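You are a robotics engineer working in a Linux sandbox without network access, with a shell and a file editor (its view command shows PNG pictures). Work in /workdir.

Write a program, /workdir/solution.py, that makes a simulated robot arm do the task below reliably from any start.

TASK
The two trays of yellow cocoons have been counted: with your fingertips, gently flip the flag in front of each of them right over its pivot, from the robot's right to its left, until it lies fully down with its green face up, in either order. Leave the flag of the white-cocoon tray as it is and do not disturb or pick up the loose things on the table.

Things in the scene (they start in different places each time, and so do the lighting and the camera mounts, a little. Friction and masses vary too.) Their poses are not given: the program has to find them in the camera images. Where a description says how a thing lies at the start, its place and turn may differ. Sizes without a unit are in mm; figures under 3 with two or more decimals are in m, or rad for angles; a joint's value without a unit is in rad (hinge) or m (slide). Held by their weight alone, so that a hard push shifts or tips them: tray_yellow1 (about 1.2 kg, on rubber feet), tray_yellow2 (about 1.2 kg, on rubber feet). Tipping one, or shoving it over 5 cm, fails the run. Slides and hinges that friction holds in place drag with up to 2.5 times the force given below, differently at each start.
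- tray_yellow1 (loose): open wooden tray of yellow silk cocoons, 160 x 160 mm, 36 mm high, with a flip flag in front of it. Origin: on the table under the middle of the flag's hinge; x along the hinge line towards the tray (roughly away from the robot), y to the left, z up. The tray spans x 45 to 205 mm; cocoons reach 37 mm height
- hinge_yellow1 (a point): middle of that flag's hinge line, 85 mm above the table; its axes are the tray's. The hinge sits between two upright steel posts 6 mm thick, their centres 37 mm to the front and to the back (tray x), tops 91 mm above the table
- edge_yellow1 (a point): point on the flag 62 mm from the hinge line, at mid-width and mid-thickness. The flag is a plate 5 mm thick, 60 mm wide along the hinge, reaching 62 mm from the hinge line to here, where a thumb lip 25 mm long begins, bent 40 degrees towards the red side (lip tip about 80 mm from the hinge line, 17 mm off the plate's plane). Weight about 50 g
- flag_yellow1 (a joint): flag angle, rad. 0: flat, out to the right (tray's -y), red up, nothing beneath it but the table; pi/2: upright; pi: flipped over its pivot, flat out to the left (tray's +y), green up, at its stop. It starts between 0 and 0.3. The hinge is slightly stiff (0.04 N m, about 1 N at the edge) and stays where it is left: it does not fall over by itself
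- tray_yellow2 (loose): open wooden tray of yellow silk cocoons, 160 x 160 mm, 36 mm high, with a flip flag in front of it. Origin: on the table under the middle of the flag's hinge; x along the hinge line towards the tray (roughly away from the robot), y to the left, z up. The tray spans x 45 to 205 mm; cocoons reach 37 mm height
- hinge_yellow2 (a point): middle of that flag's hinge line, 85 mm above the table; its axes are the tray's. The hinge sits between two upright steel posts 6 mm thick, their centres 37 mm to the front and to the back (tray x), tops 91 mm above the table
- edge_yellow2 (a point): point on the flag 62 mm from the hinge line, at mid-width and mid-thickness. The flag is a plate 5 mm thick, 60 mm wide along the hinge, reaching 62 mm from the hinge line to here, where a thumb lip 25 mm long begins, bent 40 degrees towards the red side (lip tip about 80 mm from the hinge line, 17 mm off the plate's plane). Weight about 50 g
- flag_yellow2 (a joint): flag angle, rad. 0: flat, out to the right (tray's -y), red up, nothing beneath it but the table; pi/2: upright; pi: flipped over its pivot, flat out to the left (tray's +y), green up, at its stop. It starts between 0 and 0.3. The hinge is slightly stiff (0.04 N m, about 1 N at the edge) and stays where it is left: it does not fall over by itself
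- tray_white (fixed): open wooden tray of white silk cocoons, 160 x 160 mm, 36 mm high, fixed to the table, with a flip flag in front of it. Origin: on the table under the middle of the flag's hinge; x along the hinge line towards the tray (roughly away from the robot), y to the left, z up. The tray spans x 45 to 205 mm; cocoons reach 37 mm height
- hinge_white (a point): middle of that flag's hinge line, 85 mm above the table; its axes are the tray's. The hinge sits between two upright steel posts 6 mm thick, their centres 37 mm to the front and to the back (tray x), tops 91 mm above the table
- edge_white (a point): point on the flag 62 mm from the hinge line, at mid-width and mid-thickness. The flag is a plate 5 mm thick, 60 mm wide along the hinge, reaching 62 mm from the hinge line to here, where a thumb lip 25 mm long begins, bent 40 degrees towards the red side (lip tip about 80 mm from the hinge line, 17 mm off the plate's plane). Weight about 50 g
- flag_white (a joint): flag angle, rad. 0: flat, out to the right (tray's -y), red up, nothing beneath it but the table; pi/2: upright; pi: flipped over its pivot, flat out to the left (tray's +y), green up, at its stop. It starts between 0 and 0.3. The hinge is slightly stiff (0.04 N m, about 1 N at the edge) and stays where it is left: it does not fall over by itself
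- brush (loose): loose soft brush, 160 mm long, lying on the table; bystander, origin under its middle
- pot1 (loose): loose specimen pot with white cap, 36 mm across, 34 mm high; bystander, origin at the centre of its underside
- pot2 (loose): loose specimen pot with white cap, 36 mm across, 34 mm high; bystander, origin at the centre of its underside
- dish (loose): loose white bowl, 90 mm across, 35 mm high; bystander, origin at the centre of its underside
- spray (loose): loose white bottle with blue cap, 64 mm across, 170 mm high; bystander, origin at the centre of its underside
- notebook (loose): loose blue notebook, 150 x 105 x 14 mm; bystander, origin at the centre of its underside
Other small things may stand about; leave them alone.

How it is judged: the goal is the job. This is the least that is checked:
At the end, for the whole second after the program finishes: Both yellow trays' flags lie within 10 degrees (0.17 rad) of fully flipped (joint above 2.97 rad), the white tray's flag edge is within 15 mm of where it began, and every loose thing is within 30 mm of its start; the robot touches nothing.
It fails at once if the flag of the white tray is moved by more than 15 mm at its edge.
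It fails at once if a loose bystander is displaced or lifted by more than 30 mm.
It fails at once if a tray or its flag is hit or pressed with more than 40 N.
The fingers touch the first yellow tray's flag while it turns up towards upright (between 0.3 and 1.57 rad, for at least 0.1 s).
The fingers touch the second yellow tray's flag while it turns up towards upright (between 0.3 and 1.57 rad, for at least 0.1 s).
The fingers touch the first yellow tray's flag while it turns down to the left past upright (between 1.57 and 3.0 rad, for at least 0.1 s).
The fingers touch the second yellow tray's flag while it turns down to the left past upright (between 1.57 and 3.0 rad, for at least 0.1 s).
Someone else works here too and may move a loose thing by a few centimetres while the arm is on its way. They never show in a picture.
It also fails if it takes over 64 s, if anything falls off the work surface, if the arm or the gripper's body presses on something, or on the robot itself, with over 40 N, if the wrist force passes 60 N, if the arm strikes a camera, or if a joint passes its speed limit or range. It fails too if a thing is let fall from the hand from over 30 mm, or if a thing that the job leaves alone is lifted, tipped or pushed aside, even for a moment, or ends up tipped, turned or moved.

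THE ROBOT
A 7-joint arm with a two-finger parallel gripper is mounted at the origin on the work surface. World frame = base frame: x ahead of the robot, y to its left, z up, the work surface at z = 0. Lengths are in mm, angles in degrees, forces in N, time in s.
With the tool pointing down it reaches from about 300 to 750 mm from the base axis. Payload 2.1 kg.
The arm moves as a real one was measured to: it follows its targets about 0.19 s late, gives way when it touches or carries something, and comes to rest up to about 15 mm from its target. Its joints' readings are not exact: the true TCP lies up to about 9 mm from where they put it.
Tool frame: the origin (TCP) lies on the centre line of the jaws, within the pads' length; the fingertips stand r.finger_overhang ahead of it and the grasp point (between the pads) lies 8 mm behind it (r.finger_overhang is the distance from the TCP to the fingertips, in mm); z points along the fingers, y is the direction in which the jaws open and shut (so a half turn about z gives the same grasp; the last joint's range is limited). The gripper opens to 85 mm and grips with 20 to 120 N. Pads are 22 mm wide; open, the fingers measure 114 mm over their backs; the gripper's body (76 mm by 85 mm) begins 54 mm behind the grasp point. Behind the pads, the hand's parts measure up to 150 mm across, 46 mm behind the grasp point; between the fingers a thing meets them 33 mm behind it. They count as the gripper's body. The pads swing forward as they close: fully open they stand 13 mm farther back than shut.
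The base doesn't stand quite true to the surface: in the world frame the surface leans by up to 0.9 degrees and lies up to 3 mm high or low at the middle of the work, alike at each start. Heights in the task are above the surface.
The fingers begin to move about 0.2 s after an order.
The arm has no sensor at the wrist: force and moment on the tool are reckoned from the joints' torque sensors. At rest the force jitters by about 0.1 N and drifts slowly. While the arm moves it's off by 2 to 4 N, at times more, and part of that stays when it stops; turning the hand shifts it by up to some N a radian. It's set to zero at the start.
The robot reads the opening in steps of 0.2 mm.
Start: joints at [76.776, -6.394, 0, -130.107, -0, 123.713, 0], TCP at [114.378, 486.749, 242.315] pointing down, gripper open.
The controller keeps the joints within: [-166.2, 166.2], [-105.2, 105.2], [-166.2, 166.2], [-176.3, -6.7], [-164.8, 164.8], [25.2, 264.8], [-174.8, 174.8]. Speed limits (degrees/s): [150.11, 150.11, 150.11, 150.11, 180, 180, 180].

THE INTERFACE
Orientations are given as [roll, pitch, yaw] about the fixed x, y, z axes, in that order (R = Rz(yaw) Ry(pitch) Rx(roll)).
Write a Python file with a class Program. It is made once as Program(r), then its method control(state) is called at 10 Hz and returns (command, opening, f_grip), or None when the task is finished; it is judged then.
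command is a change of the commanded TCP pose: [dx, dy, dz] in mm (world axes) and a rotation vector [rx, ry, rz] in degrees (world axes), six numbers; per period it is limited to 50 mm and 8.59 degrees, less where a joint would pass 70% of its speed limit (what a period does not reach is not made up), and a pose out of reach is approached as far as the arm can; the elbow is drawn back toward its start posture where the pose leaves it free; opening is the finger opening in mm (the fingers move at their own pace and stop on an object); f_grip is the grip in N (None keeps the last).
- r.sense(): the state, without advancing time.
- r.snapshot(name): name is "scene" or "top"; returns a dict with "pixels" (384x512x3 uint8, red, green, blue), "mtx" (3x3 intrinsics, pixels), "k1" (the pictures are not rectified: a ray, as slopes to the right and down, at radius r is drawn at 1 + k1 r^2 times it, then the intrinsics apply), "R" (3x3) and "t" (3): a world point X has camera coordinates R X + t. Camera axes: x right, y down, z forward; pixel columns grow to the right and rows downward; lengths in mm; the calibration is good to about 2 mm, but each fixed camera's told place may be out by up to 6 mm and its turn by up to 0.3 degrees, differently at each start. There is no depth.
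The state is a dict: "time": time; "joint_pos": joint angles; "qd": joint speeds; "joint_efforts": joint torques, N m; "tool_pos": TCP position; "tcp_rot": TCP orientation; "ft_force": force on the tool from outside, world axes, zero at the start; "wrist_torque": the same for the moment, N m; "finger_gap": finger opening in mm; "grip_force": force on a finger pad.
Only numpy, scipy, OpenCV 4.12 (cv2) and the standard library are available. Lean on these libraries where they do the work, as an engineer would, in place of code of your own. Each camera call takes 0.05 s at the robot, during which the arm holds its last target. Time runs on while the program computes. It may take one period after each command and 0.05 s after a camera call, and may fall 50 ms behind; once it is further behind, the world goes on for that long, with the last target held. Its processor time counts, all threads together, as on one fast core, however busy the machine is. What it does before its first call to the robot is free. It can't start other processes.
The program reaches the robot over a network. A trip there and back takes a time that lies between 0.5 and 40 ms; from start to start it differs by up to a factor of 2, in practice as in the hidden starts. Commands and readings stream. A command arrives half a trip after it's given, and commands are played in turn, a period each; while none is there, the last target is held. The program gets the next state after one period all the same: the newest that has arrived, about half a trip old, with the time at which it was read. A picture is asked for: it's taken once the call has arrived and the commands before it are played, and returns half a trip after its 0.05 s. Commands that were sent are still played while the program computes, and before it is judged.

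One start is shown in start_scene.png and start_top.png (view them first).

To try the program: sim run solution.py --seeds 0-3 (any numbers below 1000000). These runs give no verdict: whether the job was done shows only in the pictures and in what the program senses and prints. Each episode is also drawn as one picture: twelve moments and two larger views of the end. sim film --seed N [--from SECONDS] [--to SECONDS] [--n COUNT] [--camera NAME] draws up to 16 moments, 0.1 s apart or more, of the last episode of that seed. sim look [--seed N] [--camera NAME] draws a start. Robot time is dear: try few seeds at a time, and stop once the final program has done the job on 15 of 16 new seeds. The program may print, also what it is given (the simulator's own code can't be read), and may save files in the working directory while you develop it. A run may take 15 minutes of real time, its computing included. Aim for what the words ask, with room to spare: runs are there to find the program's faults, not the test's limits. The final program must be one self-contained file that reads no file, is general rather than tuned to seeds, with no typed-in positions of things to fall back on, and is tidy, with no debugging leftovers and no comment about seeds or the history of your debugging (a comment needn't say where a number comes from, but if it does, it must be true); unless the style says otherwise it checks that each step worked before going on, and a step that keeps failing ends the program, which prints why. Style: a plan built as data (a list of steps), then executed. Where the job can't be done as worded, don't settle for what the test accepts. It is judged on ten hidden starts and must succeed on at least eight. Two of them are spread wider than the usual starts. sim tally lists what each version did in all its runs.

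View /workdir/start_scene.png

View /workdir/start_top.png

```bash
cd /workdir; ls -la; sim --help; sim run --help; sim look --help; sim film --help; nproc; python3 -c "import cv2,scipy,numpy;print(cv2.__version__,scipy.__version__,numpy.__version__)"; python3 -c "import matplotlib"
```

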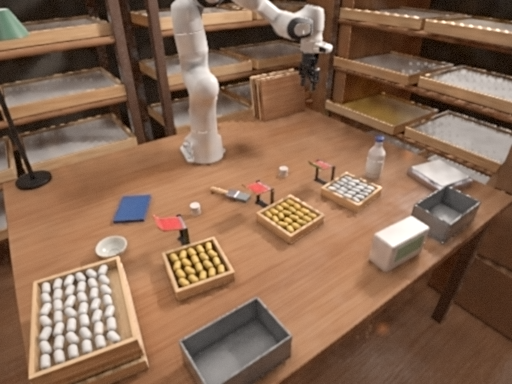

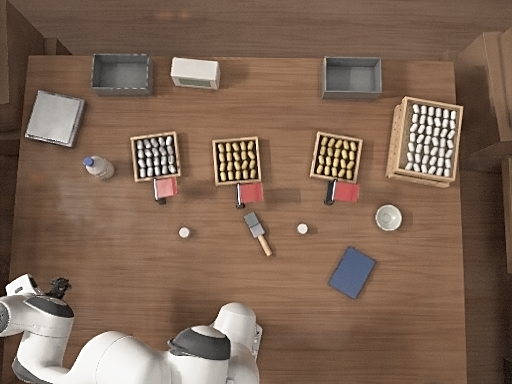

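```text
total 584
drwxr-xr-x  3 agent agent   4096 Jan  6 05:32 .
drwxr-xr-x 23 root  root    4096 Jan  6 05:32 ..
drwxr-xr-x  2 agent agent   4096 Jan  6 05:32 pics
-rw-r--r--  1 agent agent 301979 Jan  1  1970 start_scene.png
-rw-r--r--  1 agent agent 282146 Jan  1  1970 start_top.png
usage: sim [-h] {run,look,film,tally} ...

positional arguments:
  {run,look,film,tally}

options:
  -h, --help            show this help message and exit
usage: sim run [-h] [--seeds SEEDS] [--film] program

positional arguments:
  program

options:
  -h, --help     show this help message and exit
  --seeds SEEDS
  --film
usage: sim look [-h] [--seed SEED] [--camera CAMERA]

options:
  -h, --help       show this help message and exit
  --seed SEED
  --camera CAMERA
usage: sim film [-h] [--seed SEED] [--from START] [--to STOP] [--n N]
                [--camera CAMERA]

options:
  -h, --help       show this help message and exit
  --seed SEED
  --from START
  --to STOP
  --n N
  --camera CAMERA
4
4.12.0 1.16.1 2.3.5
Traceback (most recent call last):
  File "<string>", line 1, in <module>
    import matplotlib
ModuleNotFoundError: No module named 'matplotlib'
```

```bash
cd /workdir; mkdir -p data; cat > grab.py <<'E'
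import numpy as np, pickle, os, time
class Program:
    def __init__(s,r):
        s.r=r
        print([a for a in dir(r) if not a.startswith('_')], r.finger_overhang)
        d={n:r.snapshot(n) for n in('top','scene')}
        d['top2']=r.snapshot('top')
        d['state']=r.sense()
        print(d['state'])
        for n in('top','scene'):
            c=d[n]; print(n,c.keys(),c['mtx'],c['k1'],-np.array(c['R']).T@c['t'],c['R'])
        i=0
        while os.path.exists(f'/workdir/data/g{i}.pkl'): i+=1
        pickle.dump(d,open(f'/workdir/data/g{i}.pkl','wb'))
    def control(s,st): return None
E
sim run grab.py --seeds 0-1; ls data pics; sim tally
```

```bash
cd /workdir; sim look --seed 2; ls pics
```

```text
seed 0: ran (1.47 s)
  peaks (forces smoothed over 0.04 s; joint_speed as a share of its limit): {'wrist_N': 0.05, 'joint_speed': 0.0}
  printed:
    ['PlanningError', 'finger_overhang', 'sense', 'snapshot'] 11.0
    {'time': 0.1667, 'joint_pos': array([ 7.67763118e+01, -6.29727230e+00, -1.00125996e-04, -1.30139900e+02,
           -7.23164357e-05,  1.23722621e+02, -5.60935317e-05]), 'qd': array([-0.01257856, -0.26986037, -0.12991674, -0.12707646,  0.00872448,
           -0.06111896,  0.0770915 ]), 'joint_efforts': array([ 3.04830822e-01, -2.69147173e+01,  1.95394559e-01,  2.31508941e+01,
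            6.84688821e-01,  2.48597629e+00, -1.38309162e-02]), 'tool_pos': array([114.30019224, 486.41201108, 241.22595051]), 'tcp_rot': array([1.79999951e+02, 1.20006785e-01, 7.67763086e+01]), 'ft_force': array([ 0.07368979, -0.02733257,  0.00541314]), 'wrist_torque': array([-0.01448212,  0.00178949,  0.00683521]), 'grip_force': 0.0, 'finger_gap': 85.491}
    top dict_keys(['pixels', 'mtx', 'k1', 'R', 't']) [[433.17879524   0.         255.55588339]
     [  0.         433.17879524 189.94743859]
     [  0.           0.           1.        ]] -0.041721861617816526 [ 256.78116013  -68.22272251 1498.32518633] [[-0.00734346 -0.99996937  0.00270971]
     [-0.9878938   0.00683481 -0.15498106]
     [ 0.15495779 -0.003815   -0.98791373]]
    scene dict_keys(['pixels', 'mtx', 'k1', 'R', 't']) [[342.73022036   0.         261.34617934]
     [  0.         342.73022036 191.60949816]
     [  0.           0.           1.        ]] -0.06804160496272059 [1251.60814431 -591.63213048  732.19186144] [[ 0.55693668  0.83051324  0.00832428]
     [ 0.47367046 -0.30937552 -0.82457449]
     [-0.6822447   0.46317874 -0.56569216]]
seed 1: ran (1.47 s)
  peaks (forces smoothed over 0.04 s; joint_speed as a share of its limit): {'wrist_N': 0.05, 'joint_speed': 0.0}
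  printed:
    ['PlanningError', 'finger_overhang', 'sense', 'snapshot'] 11.0
    {'time': 0.1667, 'joint_pos': array([ 7.67761717e+01, -6.29745511e+00, -3.39443018e-04, -1.30139688e+02,
           -3.51306303e-04,  1.23722845e+02, -1.62283686e-04]), 'qd': array([-0.11066581,  0.13186844, -0.23433023, -0.12908816, -0.08142582,
            0.00534422,  0.01140436]), 'joint_efforts': array([  0.27268769, -26.99062525,   0.19065112,  23.04709895,
             0.82076057,   2.40305579,   0.0728799 ]), 'tool_pos': array([114.30485025, 486.4138765 , 241.22956008]), 'tcp_rot': array([1.79999746e+02, 1.19388061e-01, 7.67761917e+01]), 'ft_force': array([ 0.00598849,  0.02665606, -0.0354404 ]), 'wrist_torque': array([-0.002451  , -0.00987519, -0.00374647]), 'grip_force': 0.0, 'finger_gap': 85.491}
    top dict_keys(['pixels', 'mtx', 'k1', 'R', 't']) [[433.17879524   0.         255.55588339]
     [  0.         433.17879524 189.94743859]
     [  0.           0.           1.        ]] -0.041721861617816526 [ 239.04086555  -57.61428539 1519.16939082] [[-1.99255651e-02 -9.99796353e-01 -3.19758590e-03]
     [-9.86621924e-01  2.01803865e-02 -1.61771233e-01]
     [ 1.61802817e-01 -6.85748829e-05 -9.86823107e-01]]
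    scene dict_keys(['pixels', 'mtx', 'k1', 'R', 't']) [[342.73022036   0.         261.34617934]
     [  0.         342.73022036 191.60949816]
     [  0.           0.           1.        ]] -0.06804160496272059 [1254.83025643 -613.1115677   693.88765837] [[ 0.57385202  0.81884669  0.01356285]
     [ 0.44800531 -0.30001498 -0.84218896]
     [-0.68555459  0.48936807 -0.53901187]]
2 run
data:
g0.pkl
g1.pkl

pics:
version 1, grab.py: 2 runs, on seeds 0-1; peak wrist force 0 N, highest fall 0 mm, largest shift of a thing to be left alone 0 mm
The program as it stands hasn't run.
```

```text
picture: /workdir/pics/look_1.png
look_1.png
```

View /workdir/pics/look_1.png

```bash
cd /workdir; cat > v.py <<'E'
import pickle,cv2,numpy as np
d=pickle.load(open('data/g0.pkl','rb'))
t=d['top']['pixels'][...,::-1]; s=d['scene']['pixels'][...,::-1]
cv2.imwrite('a.png',cv2.resize(t[110:260,100:400],None,fx=5,fy=5,interpolation=cv2.INTER_CUBIC))
cv2.imwrite('b.png',cv2.resize(s[140:310,120:410],None,fx=5,fy=5,interpolation=cv2.INTER_CUBIC))
print(np.abs(d['top']['pixels'].astype(int)-d['top2']['pixels']).mean())
E
python3 v.py
```

View /workdir/a.png

View /workdir/b.png

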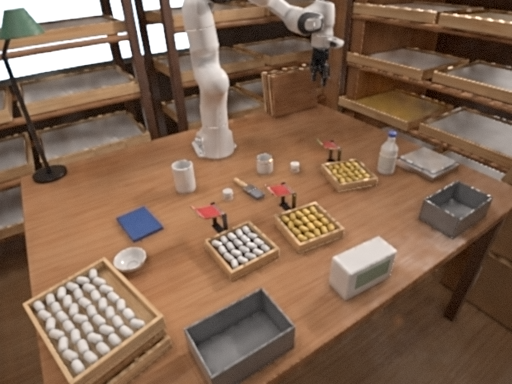

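```text
1.9986199273003473
```

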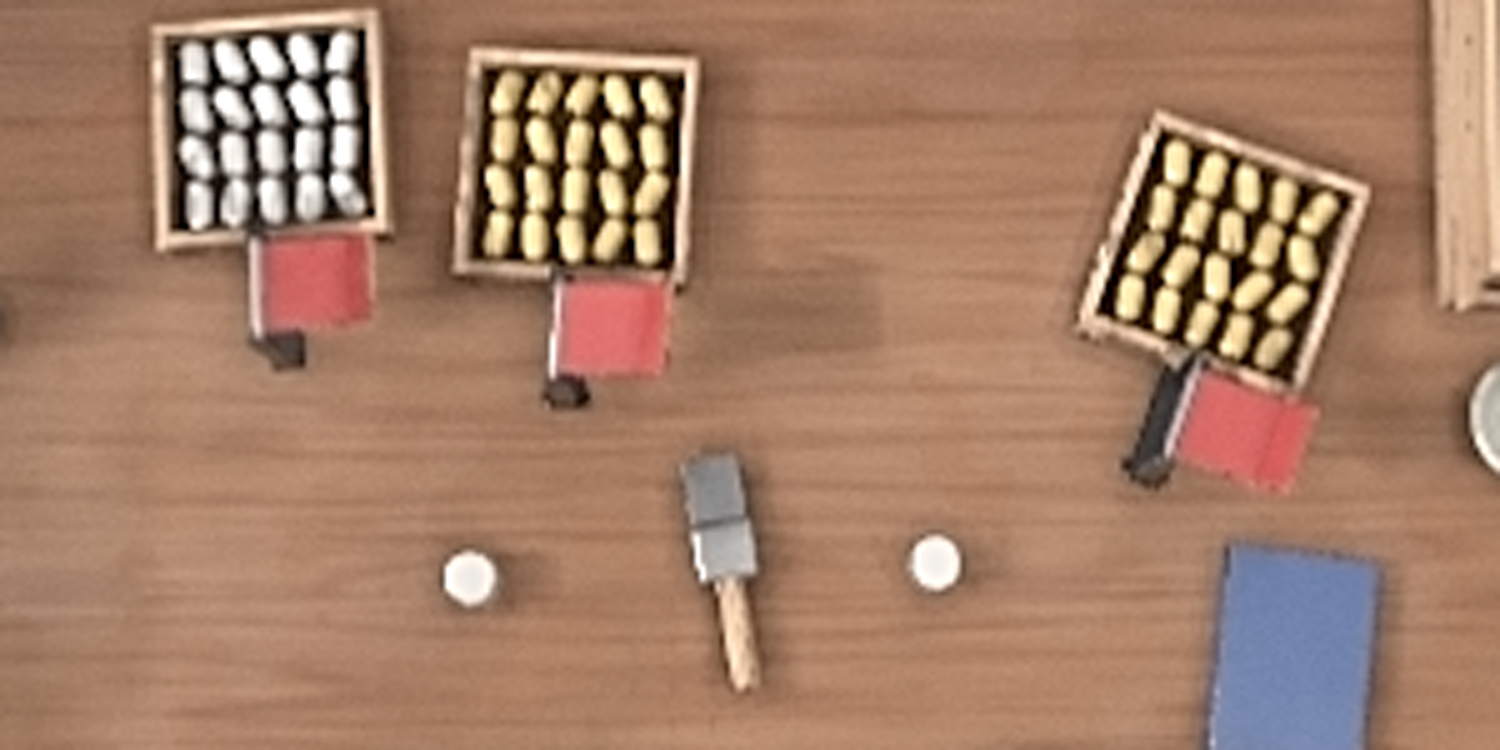

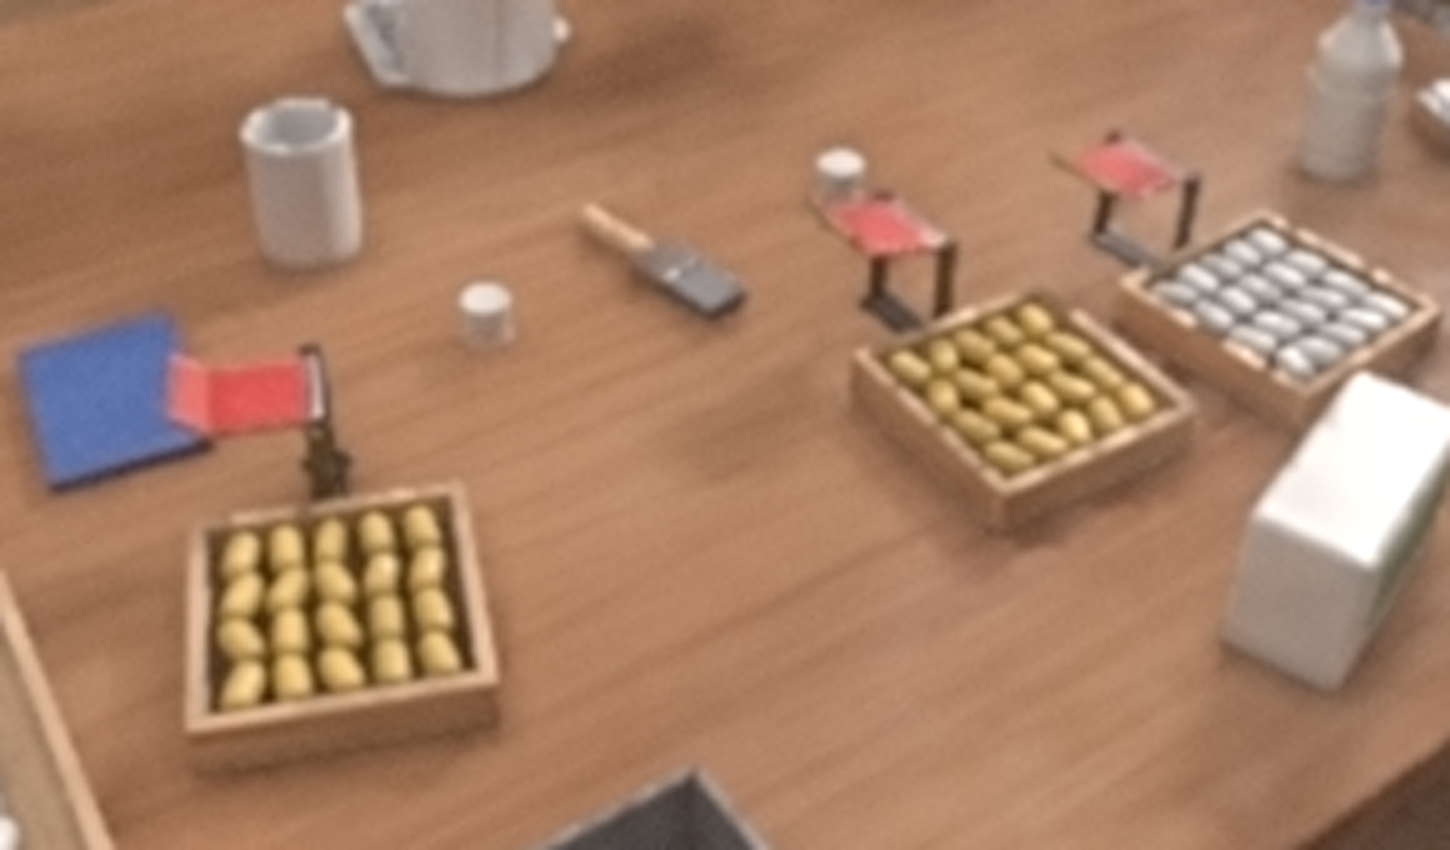

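```bash
cd /workdir; sim run grab.py --seeds 2-13 | grep seed; cat > v.py <<'E'
import pickle,cv2,numpy as np
T=[];S=[]
for i in range(2,14):
    d=pickle.load(open(f'data/g{i}.pkl','rb'))
    T.append(d['top']['pixels'][60:330,:,::-1]); S.append(d['scene']['pixels'][100:384,:,::-1])
for n,L in(('a',T),('b',S)):
    cv2.imwrite(n+'.png',np.vstack([np.hstack(L[i:i+3]) for i in range(0,12,3)]))
E
python3 v.py
```

View /workdir/a.png

View /workdir/b.png

```text
seed 2: ran (1.46 s)
seed 3: ran (1.47 s)
seed 4: ran (1.47 s)
seed 5: ran (1.46 s)
seed 6: ran (1.47 s)
seed 7: ran (1.47 s)
seed 8: ran (1.47 s)
seed 9: ran (1.47 s)
seed 10: ran (1.46 s)
seed 11: ran (1.46 s)
seed 12: ran (1.47 s)
seed 13: ran (1.46 s)
```

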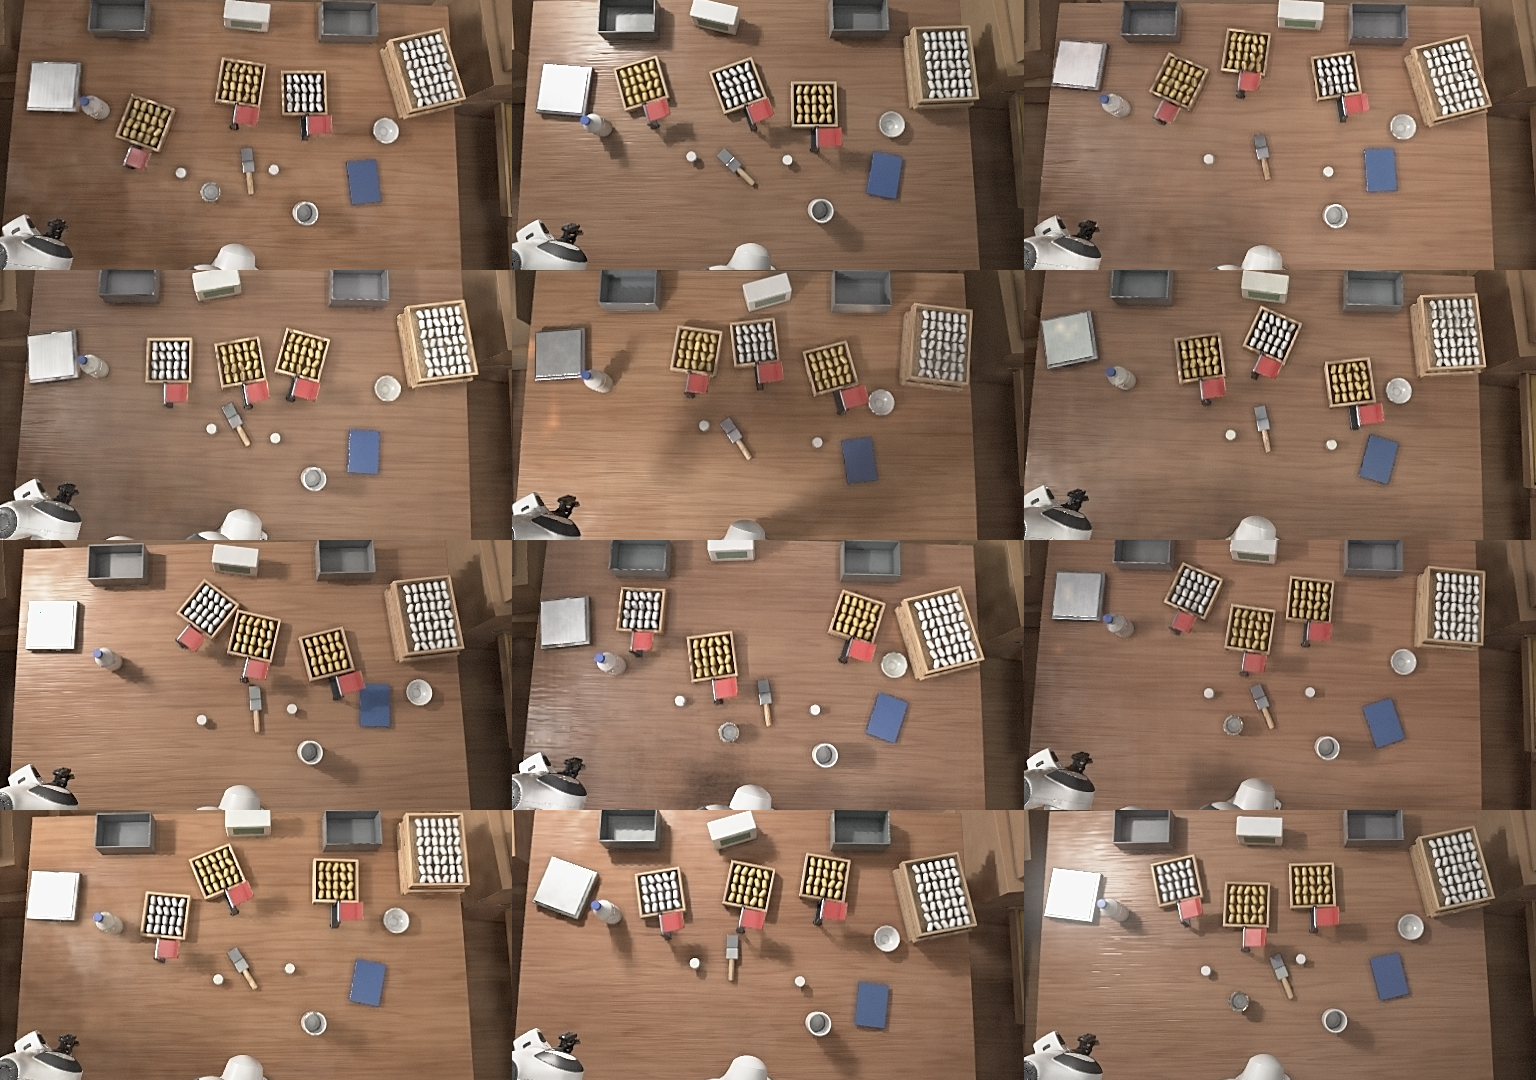

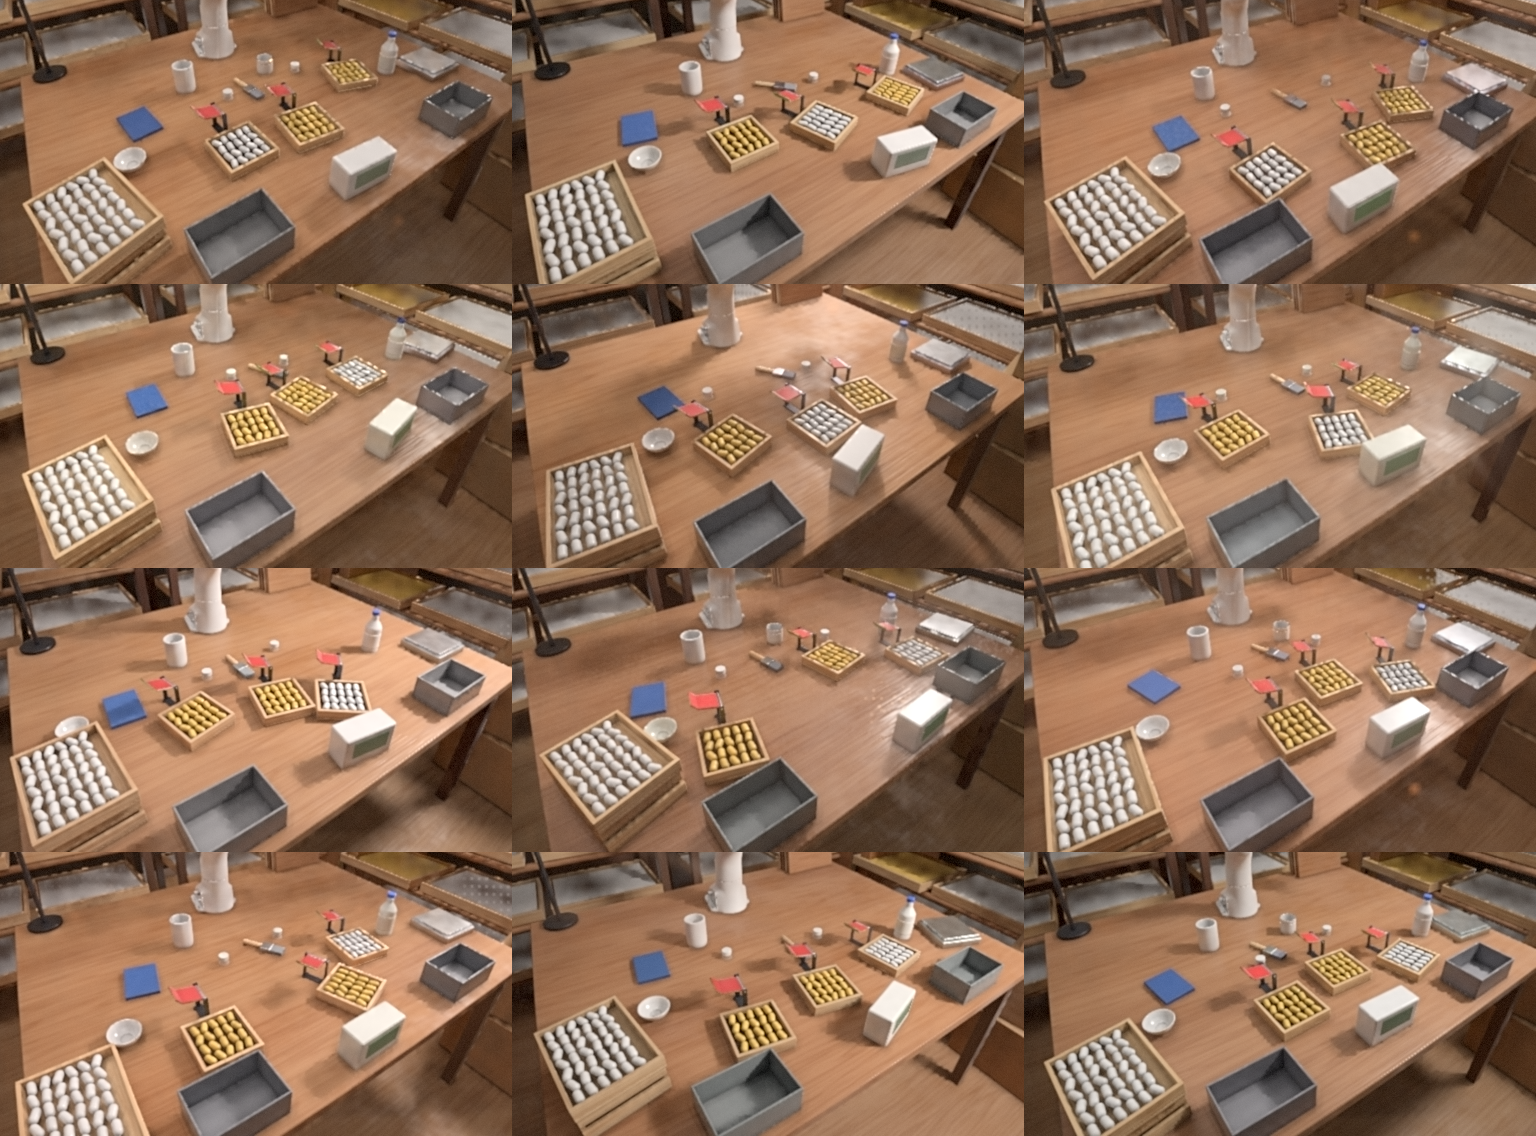

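```bash
cd /workdir; cat > v.py <<'E'
import pickle,cv2,numpy as np
def proj(c,X):
    P=X@np.array(c['R']).T+c['t']; s=P[...,:2]/P[...,2:]
    s=s*(1+c['k1']*(s**2).sum(-1,keepdims=True)); K=np.array(c['mtx'])
    return s*[K[0,0],K[1,1]]+K[:2,2]
out=[]
for i,n in((3,'top'),(5,'top'),(5,'scene'),(9,'top')):
    d=pickle.load(open(f'data/g{i}.pkl','rb'));c=d[n]
    xs=np.arange(820,400,-1.);ys=np.arange(450,-450,-1.)
    X=np.stack(list(np.meshgrid(xs,ys,indexing='ij'))+[np.full((len(xs),len(ys)),36.)],-1)
    uv=proj(c,X).astype(np.float32)
    out.append(cv2.remap(c['pixels'][...,::-1].copy(),uv[...,0],uv[...,1],cv2.INTER_CUBIC))
cv2.imwrite('a.png',np.vstack([np.hstack(out[:2]),np.hstack(out[2:][::-1])]))
T=[];
for i in (2,4,6,9):
    d=pickle.load(open(f'data/g{i}.pkl','rb'))
    row=[]
    for n in('top','scene'):
        p=d[n]['pixels'].astype(np.float32);R,G,B=p.transpose(2,0,1)
        red=np.minimum(R-G-1.6*(G-B),R-G)/(R+20); yel=((G-B)-0.8*(R-G))/(R+20)
        row.append(np.clip(np.dstack([yel*0,yel*3,red*2.5])*255,0,255)[80:340])
    T.append(np.hstack(row))
cv2.imwrite('b.png',np.vstack(T))
E
python3 v.py
```

View /workdir/a.png

View /workdir/b.png

```text
[ WARN:0@0.243] global loadsave.cpp:1063 imwrite_ Unsupported depth image for selected encoder is fallbacked to CV_8U.
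```

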